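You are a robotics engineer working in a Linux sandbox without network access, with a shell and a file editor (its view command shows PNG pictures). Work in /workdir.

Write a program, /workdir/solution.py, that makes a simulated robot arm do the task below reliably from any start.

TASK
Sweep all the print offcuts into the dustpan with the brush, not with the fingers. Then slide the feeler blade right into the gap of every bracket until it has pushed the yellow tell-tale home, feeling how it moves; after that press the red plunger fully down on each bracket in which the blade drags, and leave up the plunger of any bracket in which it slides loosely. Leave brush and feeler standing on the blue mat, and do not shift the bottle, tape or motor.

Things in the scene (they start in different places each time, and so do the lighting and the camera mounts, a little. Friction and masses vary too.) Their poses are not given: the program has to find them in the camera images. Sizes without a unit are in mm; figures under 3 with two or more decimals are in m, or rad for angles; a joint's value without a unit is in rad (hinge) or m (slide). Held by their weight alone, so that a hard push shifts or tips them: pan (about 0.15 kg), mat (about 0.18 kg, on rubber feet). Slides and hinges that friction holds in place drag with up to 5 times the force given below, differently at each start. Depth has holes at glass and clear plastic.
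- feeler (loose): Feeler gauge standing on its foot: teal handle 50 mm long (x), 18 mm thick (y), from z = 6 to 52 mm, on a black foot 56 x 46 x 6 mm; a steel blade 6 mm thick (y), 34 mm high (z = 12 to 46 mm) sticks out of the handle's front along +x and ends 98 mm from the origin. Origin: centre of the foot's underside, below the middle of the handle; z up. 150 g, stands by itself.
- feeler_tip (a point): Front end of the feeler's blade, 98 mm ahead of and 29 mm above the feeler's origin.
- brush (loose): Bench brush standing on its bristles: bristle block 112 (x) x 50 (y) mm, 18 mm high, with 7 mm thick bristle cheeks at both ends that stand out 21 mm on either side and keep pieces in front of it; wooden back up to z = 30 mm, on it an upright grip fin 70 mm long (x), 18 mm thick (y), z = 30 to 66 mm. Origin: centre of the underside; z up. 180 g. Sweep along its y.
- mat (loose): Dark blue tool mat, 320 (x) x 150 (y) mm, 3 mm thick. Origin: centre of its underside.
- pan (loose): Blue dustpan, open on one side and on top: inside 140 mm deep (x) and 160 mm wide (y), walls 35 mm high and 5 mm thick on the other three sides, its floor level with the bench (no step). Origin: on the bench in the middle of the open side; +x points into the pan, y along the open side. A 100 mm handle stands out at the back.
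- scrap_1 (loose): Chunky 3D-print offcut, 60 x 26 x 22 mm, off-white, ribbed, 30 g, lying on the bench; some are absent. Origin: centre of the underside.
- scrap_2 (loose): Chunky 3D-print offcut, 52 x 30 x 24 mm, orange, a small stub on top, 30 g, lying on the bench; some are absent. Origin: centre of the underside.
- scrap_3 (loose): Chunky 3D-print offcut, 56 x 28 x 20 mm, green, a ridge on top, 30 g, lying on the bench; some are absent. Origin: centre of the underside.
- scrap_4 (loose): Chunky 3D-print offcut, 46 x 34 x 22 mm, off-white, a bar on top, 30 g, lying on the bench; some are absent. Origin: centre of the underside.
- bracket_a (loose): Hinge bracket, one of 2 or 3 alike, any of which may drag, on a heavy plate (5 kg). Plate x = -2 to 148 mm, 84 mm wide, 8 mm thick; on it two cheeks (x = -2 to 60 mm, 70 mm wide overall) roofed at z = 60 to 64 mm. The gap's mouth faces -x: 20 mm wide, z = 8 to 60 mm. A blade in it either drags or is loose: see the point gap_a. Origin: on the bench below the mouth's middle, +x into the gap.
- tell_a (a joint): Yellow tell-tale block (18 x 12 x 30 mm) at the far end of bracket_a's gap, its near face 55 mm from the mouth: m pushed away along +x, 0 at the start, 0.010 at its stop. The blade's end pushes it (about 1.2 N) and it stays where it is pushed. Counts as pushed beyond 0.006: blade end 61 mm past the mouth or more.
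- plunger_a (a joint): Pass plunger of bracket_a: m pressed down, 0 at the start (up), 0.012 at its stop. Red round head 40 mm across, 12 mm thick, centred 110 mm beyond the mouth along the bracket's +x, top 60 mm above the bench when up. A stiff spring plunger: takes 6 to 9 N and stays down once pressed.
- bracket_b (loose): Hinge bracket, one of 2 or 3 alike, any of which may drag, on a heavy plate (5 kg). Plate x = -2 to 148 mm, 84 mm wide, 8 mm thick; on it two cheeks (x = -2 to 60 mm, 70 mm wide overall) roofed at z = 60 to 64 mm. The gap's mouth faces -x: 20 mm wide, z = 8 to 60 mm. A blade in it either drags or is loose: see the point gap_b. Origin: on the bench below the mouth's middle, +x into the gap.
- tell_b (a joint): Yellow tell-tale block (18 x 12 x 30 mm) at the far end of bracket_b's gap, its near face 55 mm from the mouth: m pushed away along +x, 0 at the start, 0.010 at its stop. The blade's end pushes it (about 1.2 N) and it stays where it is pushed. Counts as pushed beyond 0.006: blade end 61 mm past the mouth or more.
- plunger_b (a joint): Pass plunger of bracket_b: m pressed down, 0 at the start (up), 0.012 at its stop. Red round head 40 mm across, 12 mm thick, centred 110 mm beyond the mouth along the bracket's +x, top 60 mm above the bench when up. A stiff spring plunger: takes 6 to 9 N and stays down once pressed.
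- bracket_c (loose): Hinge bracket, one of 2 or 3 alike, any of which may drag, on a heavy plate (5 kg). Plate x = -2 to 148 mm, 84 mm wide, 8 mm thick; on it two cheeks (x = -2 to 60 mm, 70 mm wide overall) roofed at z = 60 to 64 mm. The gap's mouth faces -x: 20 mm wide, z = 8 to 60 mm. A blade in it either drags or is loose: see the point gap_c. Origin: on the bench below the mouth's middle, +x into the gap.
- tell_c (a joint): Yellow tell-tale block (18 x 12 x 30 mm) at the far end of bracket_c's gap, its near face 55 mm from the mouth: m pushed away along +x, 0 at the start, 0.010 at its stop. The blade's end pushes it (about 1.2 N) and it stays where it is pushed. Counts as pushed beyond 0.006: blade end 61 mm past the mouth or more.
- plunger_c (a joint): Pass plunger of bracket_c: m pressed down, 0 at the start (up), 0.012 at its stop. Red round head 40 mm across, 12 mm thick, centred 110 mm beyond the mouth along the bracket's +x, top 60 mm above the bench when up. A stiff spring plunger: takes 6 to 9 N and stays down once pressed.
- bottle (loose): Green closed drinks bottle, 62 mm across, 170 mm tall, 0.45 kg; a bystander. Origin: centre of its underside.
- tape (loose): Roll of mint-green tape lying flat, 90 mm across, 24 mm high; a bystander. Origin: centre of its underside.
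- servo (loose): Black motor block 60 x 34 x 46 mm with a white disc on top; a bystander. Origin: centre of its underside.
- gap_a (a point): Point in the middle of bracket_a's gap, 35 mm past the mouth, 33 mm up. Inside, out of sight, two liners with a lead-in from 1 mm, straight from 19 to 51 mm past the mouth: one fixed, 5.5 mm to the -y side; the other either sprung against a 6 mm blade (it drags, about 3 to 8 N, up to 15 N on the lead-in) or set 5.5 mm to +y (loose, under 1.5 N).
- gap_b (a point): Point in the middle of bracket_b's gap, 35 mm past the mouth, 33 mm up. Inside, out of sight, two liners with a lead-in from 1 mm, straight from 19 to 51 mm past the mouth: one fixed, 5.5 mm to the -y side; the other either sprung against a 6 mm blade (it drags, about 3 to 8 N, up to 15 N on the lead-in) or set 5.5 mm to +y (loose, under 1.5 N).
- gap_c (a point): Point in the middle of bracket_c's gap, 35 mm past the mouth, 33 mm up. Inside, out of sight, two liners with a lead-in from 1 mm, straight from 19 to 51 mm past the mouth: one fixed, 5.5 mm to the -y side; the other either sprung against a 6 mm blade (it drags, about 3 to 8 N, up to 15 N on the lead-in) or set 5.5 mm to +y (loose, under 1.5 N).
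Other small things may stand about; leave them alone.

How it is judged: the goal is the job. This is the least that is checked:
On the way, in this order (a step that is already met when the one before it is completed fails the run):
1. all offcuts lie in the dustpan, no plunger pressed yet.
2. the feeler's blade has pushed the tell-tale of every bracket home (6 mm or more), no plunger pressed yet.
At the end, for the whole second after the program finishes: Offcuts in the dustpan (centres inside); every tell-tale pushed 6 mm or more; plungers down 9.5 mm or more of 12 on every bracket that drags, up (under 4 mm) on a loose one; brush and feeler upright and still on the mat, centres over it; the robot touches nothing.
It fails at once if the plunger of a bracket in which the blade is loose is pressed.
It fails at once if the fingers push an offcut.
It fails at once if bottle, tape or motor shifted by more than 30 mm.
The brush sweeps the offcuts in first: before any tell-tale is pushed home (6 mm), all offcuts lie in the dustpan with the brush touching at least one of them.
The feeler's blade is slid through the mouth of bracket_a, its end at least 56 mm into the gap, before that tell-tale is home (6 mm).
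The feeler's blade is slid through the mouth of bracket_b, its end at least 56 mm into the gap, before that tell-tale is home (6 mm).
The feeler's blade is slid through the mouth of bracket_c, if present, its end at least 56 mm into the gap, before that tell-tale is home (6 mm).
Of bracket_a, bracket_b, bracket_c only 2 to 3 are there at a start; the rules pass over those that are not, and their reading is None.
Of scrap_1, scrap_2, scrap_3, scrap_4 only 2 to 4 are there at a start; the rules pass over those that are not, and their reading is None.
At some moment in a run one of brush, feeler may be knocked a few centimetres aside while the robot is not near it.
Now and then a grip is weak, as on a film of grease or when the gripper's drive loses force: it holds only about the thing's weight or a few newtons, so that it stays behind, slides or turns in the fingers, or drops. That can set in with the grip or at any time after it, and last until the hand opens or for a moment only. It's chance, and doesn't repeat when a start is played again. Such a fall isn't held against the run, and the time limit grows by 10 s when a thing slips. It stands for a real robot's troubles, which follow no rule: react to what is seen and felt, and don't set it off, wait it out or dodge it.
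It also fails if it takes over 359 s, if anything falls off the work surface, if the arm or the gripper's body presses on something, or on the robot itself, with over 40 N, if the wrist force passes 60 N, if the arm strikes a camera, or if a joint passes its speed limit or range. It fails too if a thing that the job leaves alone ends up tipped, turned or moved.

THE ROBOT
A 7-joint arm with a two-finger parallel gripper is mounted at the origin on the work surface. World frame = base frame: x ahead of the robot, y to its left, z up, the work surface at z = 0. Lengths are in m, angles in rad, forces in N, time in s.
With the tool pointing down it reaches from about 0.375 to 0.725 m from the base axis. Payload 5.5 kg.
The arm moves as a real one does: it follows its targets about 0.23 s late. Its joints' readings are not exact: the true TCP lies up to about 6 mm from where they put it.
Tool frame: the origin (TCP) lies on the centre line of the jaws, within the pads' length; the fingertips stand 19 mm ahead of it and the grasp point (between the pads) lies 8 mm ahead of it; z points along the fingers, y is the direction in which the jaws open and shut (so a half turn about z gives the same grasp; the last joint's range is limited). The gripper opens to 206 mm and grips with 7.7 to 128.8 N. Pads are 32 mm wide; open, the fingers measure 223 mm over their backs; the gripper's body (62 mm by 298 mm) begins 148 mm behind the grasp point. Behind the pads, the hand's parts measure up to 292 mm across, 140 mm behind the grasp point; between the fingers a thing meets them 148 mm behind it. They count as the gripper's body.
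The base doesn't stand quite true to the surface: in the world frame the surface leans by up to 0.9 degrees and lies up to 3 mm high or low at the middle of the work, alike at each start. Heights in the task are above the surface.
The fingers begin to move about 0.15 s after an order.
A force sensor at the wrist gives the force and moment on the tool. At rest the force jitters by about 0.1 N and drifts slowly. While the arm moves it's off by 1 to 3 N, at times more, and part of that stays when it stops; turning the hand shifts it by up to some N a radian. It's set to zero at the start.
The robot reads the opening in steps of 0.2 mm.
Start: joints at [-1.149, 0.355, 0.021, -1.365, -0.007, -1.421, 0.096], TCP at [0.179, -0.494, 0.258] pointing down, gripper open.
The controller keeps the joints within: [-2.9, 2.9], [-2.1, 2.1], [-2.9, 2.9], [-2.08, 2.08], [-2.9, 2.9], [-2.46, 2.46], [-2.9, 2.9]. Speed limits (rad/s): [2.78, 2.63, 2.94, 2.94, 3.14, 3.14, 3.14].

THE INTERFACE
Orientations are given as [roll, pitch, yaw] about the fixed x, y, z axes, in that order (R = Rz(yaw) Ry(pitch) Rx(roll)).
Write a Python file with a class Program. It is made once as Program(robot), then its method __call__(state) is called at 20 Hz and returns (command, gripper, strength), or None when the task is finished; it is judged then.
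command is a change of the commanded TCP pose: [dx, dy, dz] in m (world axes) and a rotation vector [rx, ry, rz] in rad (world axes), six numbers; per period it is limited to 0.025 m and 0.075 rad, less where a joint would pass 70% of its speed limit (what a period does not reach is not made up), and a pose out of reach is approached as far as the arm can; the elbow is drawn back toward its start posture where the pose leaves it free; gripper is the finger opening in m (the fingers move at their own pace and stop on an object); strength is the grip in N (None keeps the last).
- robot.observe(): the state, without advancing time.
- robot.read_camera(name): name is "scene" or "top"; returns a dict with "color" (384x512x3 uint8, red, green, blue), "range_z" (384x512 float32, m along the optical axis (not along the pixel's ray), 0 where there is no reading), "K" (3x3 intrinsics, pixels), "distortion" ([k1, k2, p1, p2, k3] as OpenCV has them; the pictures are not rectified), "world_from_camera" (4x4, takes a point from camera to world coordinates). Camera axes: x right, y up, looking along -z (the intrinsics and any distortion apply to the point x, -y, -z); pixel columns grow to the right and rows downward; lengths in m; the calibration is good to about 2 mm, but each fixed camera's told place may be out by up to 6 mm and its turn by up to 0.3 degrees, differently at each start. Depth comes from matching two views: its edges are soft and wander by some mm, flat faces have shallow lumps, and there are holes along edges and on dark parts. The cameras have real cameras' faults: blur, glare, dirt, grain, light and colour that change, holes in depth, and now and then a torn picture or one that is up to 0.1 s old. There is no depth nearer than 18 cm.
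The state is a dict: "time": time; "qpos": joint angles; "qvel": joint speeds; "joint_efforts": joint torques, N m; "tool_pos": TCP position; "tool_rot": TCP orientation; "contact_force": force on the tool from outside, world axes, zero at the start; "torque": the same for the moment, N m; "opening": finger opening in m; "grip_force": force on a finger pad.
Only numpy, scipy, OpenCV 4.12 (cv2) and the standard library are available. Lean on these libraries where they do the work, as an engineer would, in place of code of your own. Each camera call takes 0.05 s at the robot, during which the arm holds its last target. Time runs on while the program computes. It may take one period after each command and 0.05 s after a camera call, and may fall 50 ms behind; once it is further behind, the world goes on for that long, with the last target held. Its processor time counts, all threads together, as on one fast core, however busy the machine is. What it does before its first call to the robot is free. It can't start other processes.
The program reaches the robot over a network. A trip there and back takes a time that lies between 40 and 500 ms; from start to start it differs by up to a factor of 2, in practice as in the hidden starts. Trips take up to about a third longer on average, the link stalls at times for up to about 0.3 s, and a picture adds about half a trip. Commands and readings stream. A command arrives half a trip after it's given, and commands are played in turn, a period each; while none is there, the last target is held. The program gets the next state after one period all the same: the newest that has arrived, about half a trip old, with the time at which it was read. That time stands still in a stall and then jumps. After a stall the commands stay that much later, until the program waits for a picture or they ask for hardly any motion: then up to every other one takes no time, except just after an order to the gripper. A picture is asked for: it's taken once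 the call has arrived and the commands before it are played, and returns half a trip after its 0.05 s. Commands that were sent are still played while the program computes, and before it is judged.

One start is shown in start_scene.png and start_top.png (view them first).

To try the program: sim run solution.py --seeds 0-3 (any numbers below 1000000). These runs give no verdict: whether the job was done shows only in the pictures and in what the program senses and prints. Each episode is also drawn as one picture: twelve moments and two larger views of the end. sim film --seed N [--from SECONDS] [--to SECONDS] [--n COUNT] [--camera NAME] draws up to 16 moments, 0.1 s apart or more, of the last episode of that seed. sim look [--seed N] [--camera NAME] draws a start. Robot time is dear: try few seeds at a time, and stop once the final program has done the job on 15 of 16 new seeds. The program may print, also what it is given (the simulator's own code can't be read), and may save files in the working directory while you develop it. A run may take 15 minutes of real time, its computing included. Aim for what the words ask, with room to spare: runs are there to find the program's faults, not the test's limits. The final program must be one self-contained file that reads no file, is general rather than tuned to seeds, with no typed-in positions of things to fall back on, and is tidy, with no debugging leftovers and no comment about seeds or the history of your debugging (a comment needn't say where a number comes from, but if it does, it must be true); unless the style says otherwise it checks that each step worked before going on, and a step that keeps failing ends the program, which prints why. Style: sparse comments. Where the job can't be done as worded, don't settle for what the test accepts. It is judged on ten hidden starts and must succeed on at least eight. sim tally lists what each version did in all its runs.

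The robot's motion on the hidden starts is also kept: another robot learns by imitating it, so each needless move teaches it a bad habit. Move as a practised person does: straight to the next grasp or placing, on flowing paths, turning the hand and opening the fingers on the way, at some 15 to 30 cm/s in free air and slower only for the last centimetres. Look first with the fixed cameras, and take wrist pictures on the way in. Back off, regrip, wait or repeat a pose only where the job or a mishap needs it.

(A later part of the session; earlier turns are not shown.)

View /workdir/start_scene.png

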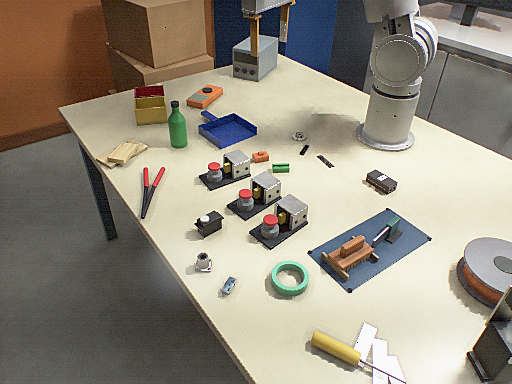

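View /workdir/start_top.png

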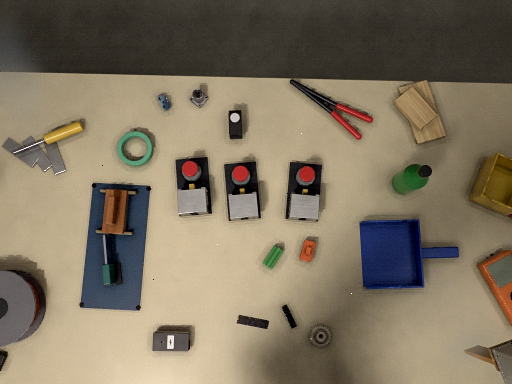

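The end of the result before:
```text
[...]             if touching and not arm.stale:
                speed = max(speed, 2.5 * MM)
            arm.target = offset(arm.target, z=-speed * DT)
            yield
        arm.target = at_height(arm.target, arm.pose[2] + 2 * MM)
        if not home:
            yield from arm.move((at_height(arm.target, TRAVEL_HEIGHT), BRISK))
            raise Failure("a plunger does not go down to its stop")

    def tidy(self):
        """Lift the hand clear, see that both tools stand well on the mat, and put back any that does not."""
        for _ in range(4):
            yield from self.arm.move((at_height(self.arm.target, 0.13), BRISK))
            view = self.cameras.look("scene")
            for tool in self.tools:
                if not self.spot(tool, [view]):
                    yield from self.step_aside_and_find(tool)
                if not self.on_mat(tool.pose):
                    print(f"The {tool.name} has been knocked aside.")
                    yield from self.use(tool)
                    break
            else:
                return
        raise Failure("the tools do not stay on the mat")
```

```bash
cd /workdir && sim run solution.py --seeds 100-107 2>&1 | tail -80
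```

```text
seed 100: ran (48.13 s, 0.78 s of it while the program computed)
  peaks (forces smoothed over 0.04 s; joint_speed as a share of its limit): {'wrist_N': 27.54, 'joint_speed': 0.31}
  printed:
    Bracket 1 is loose.
    Bracket 2 drags.
    Done.
seed 101: ran (53.0 s, 1.56 s of it while the program computed)
  peaks (forces smoothed over 0.04 s; joint_speed as a share of its limit): {'wrist_N': 29.61, 'joint_speed': 0.33}
  printed:
    Bracket 1 drags.
    Bracket 2 drags.
    Done.
seed 102: ran (58.45 s, 1.9 s of it while the program computed)
  peaks (forces smoothed over 0.04 s; joint_speed as a share of its limit): {'wrist_N': 28.68, 'joint_speed': 0.33}
  printed:
    Taking the brush again: it slipped in the fingers.
    Bracket 1 drags.
    Bracket 2 drags.
    Done.
seed 103: ran (53.49 s, 0.89 s of it while the program computed)
  peaks (forces smoothed over 0.04 s; joint_speed as a share of its limit): {'wrist_N': 31.55, 'joint_speed': 0.28}
  printed:
    Bracket 1 drags.
    Bracket 2 drags.
    Done.
seed 104: ran (46.38 s, 0.68 s of it while the program computed)
  peaks (forces smoothed over 0.04 s; joint_speed as a share of its limit): {'wrist_N': 29.12, 'joint_speed': 0.27}
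  printed:
    Bracket 1 drags.
    Bracket 2 is loose.
    Done.
seed 105: ran (53.69 s, 0.76 s of it while the program computed)
  peaks (forces smoothed over 0.04 s; joint_speed as a share of its limit): {'wrist_N': 29.23, 'joint_speed': 0.29}
  printed:
    Bracket 1 is loose.
    Bracket 2 drags.
    Done.
seed 106: ran (49.33 s, 0.75 s of it while the program computed)
  peaks (forces smoothed over 0.04 s; joint_speed as a share of its limit): {'wrist_N': 32.46, 'joint_speed': 0.3}
  printed:
    Bracket 1 is loose.
    Bracket 2 drags.
    Done.
seed 107: ran (67.48 s, 3.88 s of it while the program computed)
  peaks (forces smoothed over 0.04 s; joint_speed as a share of its limit): {'wrist_N': 27.71, 'joint_speed': 0.36}
  printed:
    Taking the brush again: it slipped in the fingers.
    Bracket 1 is loose.
    Bracket 2 drags.
    Bracket 3 is loose.
    Done.
seed 100 drawn, picture: /workdir/pics/film_71_100.png
seed 101 drawn, picture: /workdir/pics/film_71_101.png
seed 102 drawn, picture: /workdir/pics/film_71_102.png
seed 103 drawn, picture: /workdir/pics/film_71_103.png
seed 104 drawn, picture: /workdir/pics/film_71_104.png
seed 105 drawn, picture: /workdir/pics/film_71_105.png
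seed 106 drawn, picture: /workdir/pics/film_71_106.png
seed 107 drawn, picture: /workdir/pics/film_71_107.png
8 run
```

View /workdir/pics/film_71_100.png

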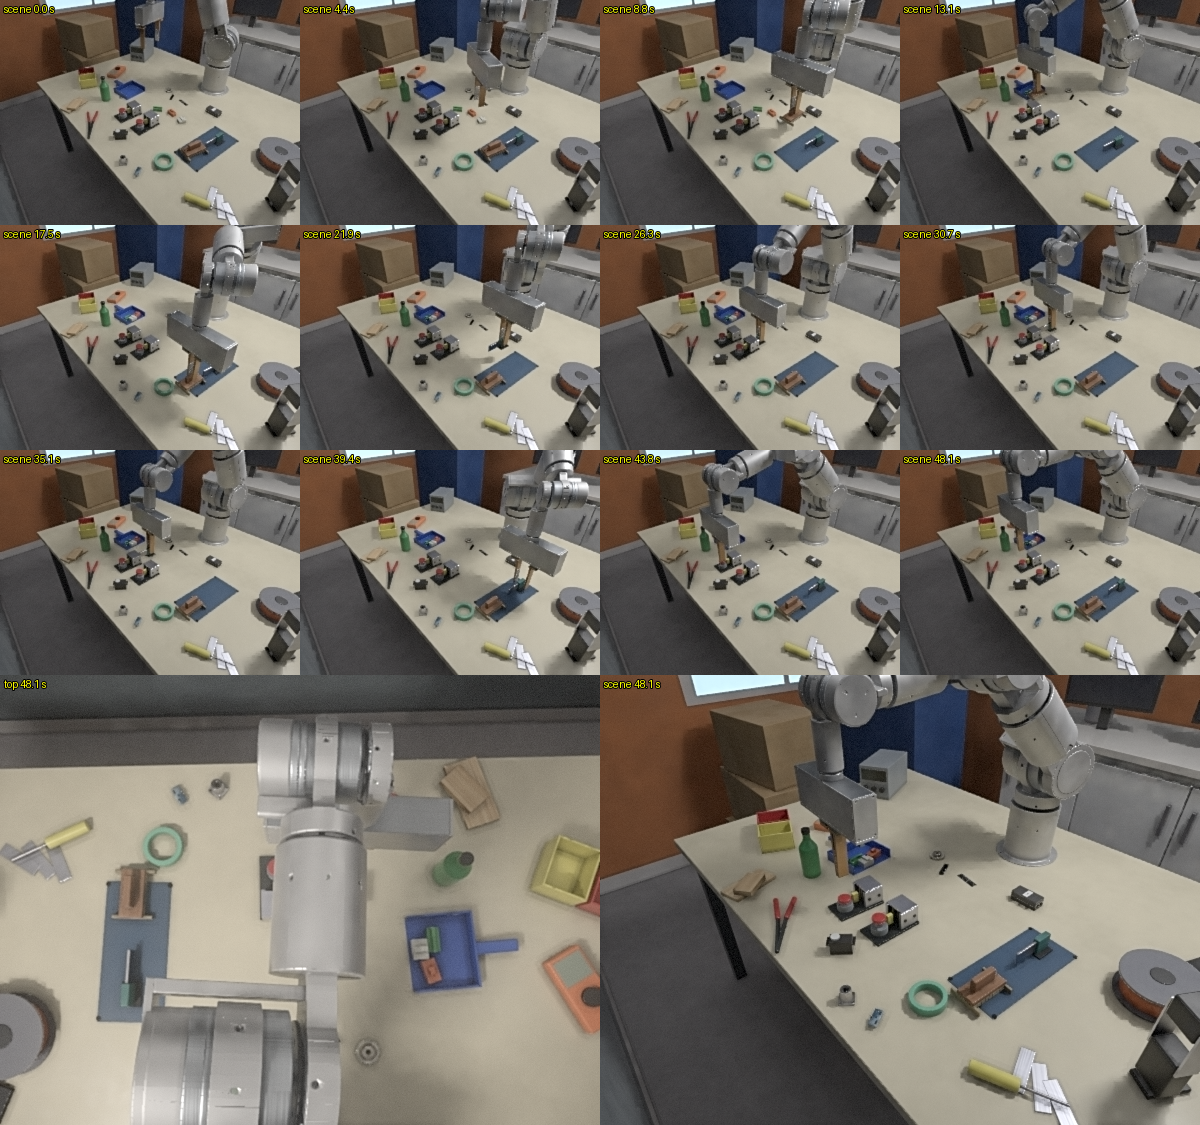

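```bash
cd /workdir && cat > dev/ends.py <<'E'
import sys,cv2,glob,numpy as np
out=sys.argv[1]
rows=[]
for s in sys.argv[2:]:
    f=sorted(glob.glob(f'pics/film_*_{s}.png'),key=lambda p:int(p.split('_')[1]))[-1]
    im=cv2.imread(f)[675:]
    cv2.putText(im,s,(250,30),0,1,(0,255,255),2)
    rows.append(im)
cv2.imwrite(out,np.vstack(rows))
E
python3 dev/ends.py dev/e1.png 101 102 103 104; python3 dev/ends.py dev/e2.png 105 106 107
```

View /workdir/dev/e1.png

View /workdir/dev/e2.png

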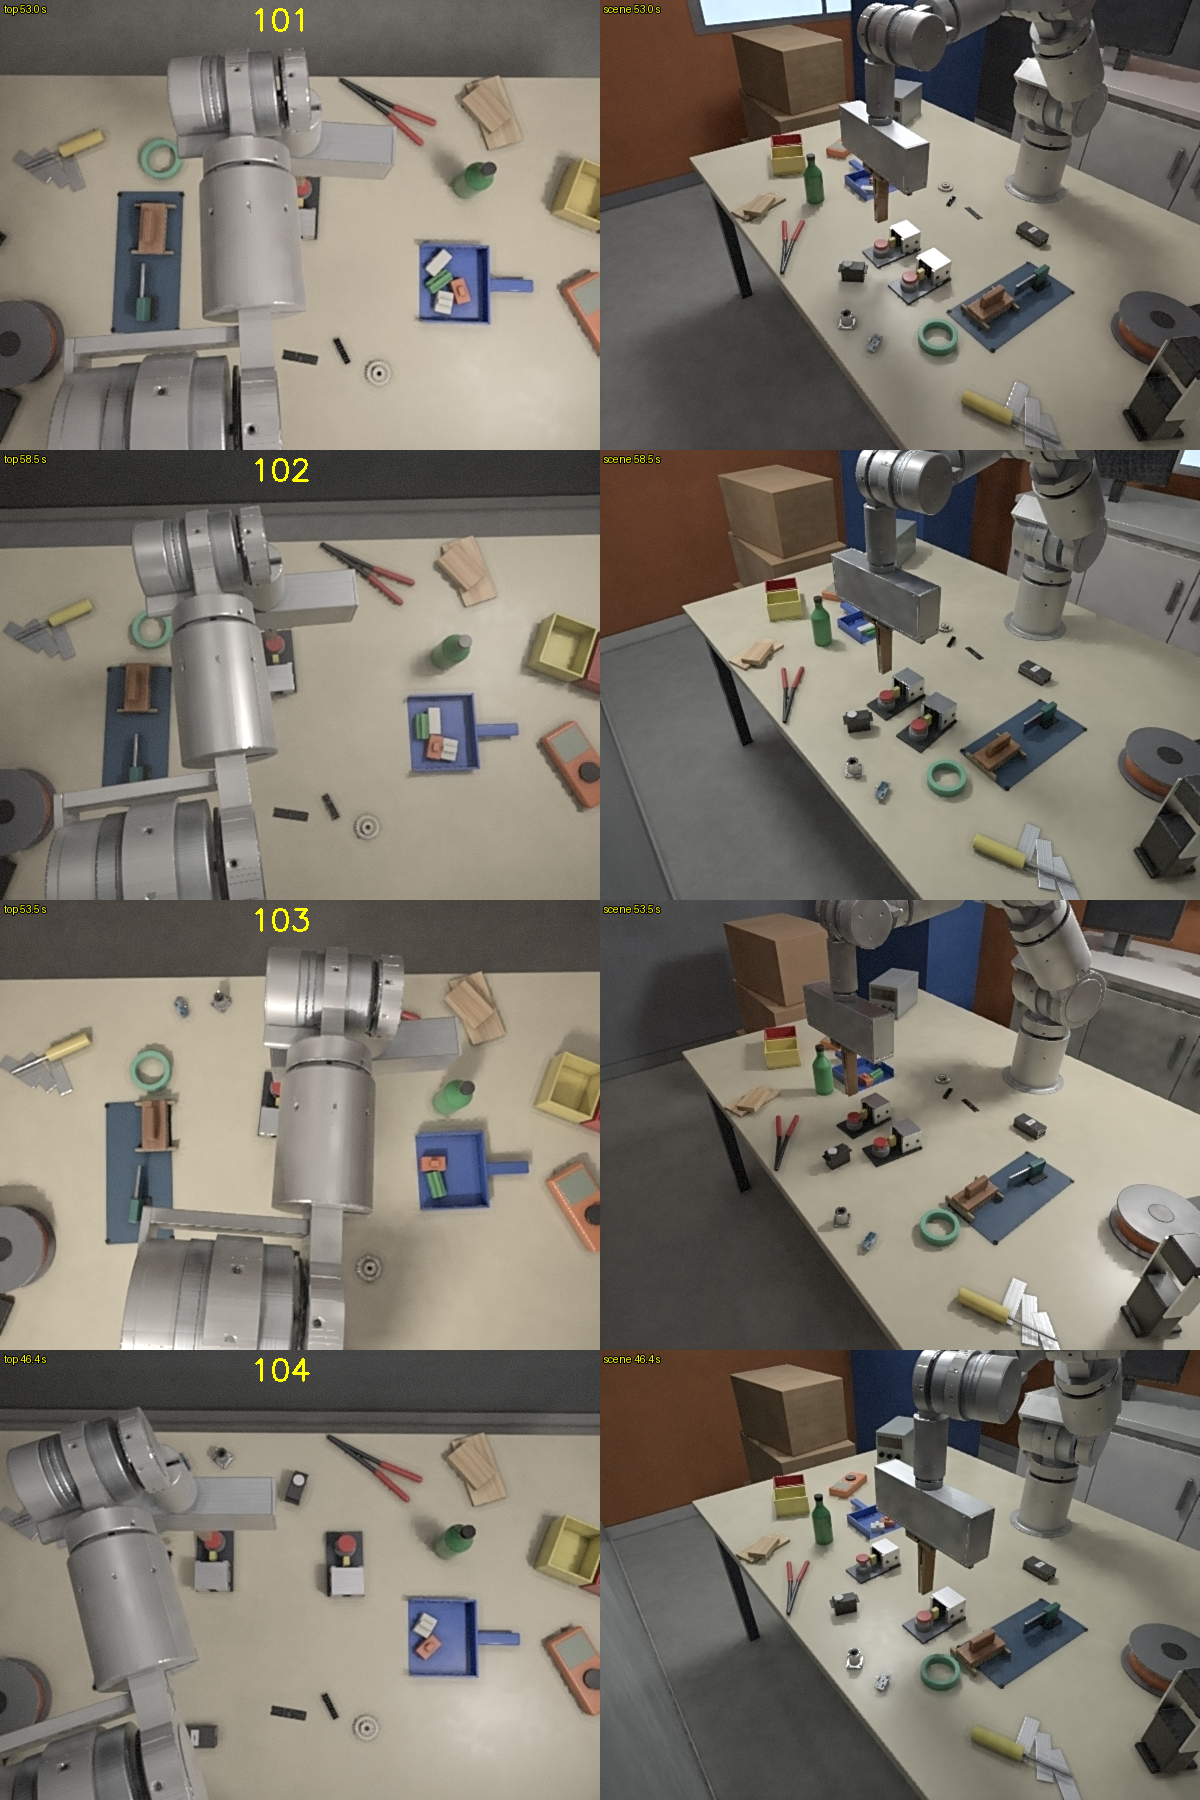

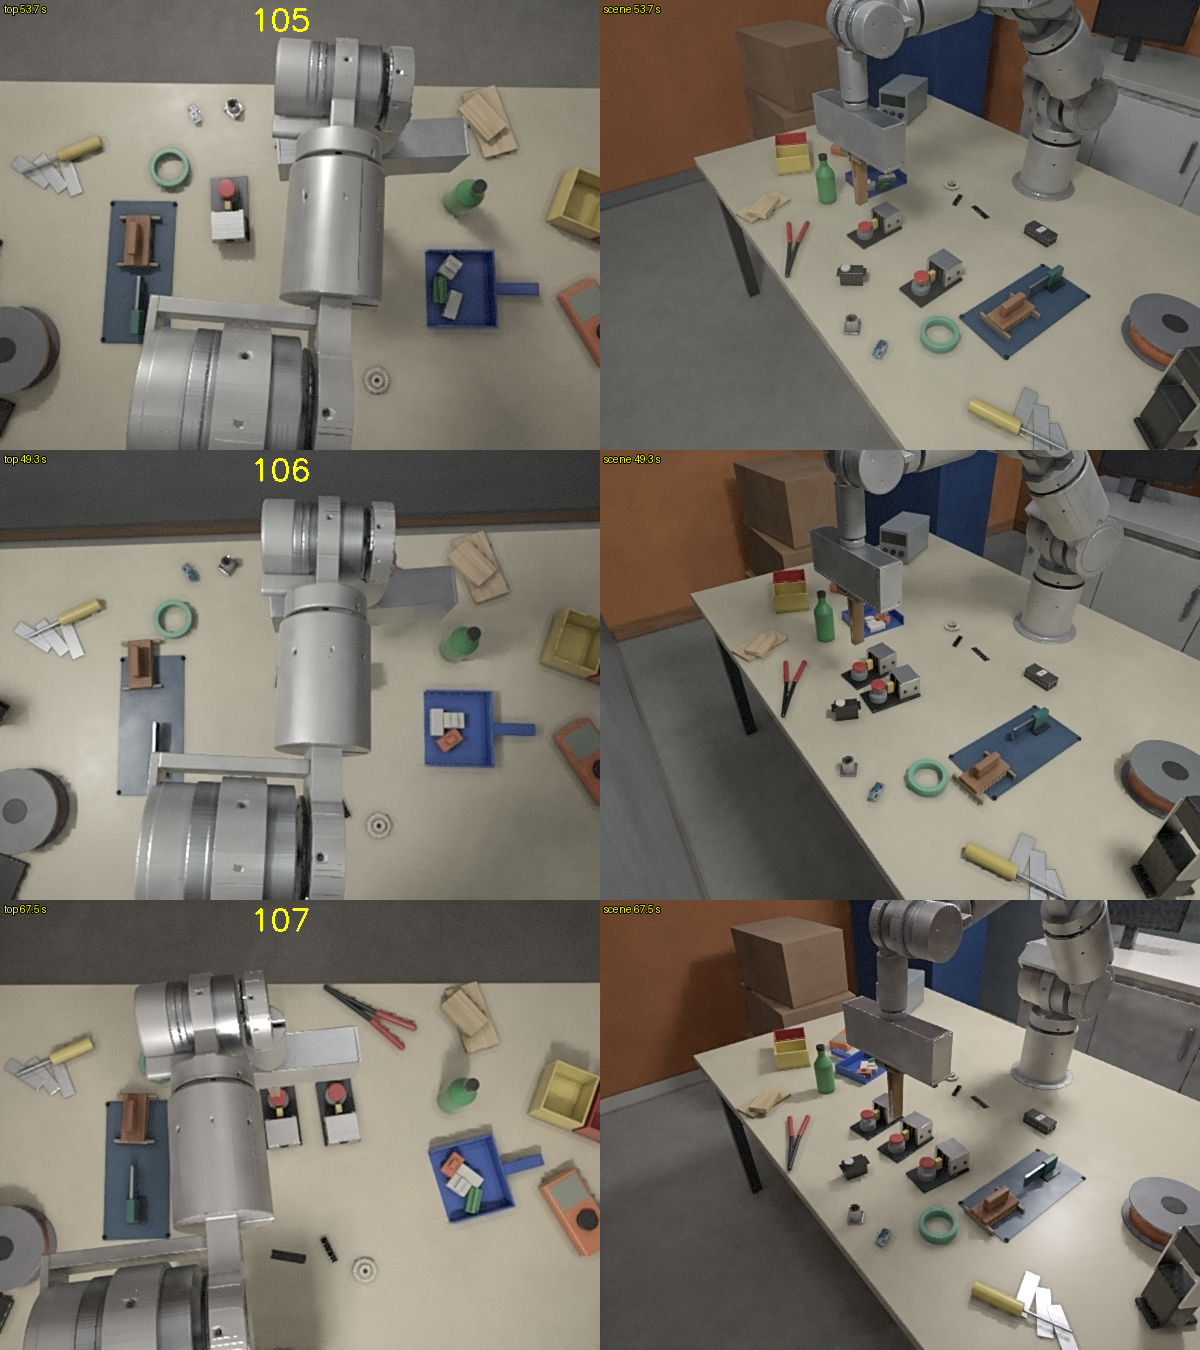

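View /workdir/pics/film_71_106.png

```bash
cd /workdir && sim film --seed 107 --from 8 --to 27 --n 16 --camera top; sim tally | tail -2
```

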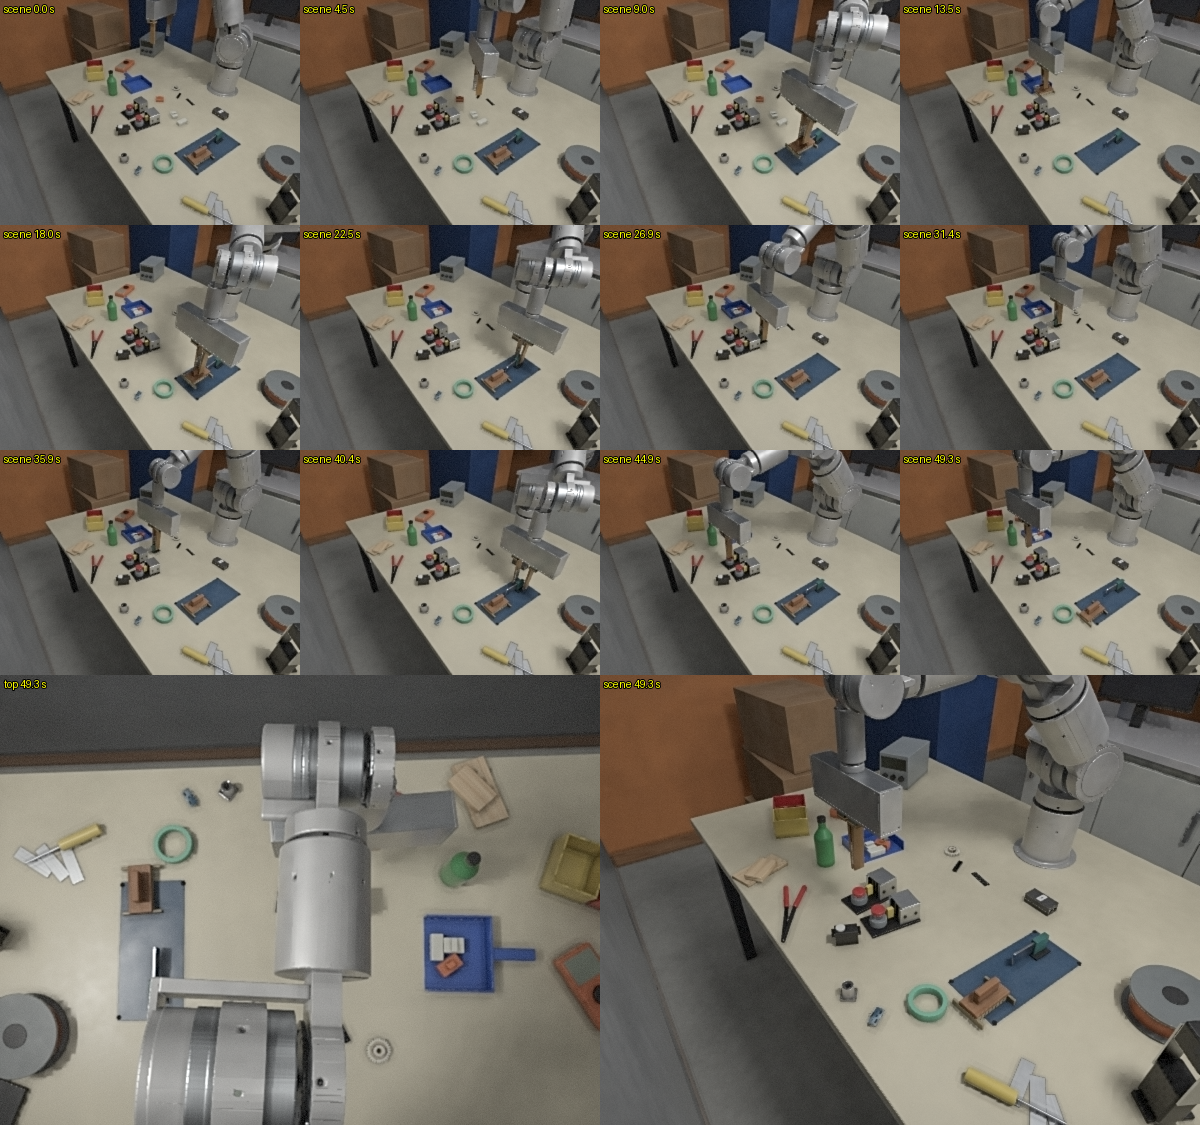

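```text
picture: /workdir/pics/part_5_107.png
version 10, dev/injected.py: 8 runs, on seeds 42-49; peak wrist force 44 N, highest fall 49 mm, largest shift of a thing to be left alone 7 mm
version 11, solution.py as it stands: 8 runs, on seeds 100-107; peak wrist force 32 N, highest fall 0 mm, largest shift of a thing to be left alone 0 mm
```

View /workdir/pics/part_5_107.png

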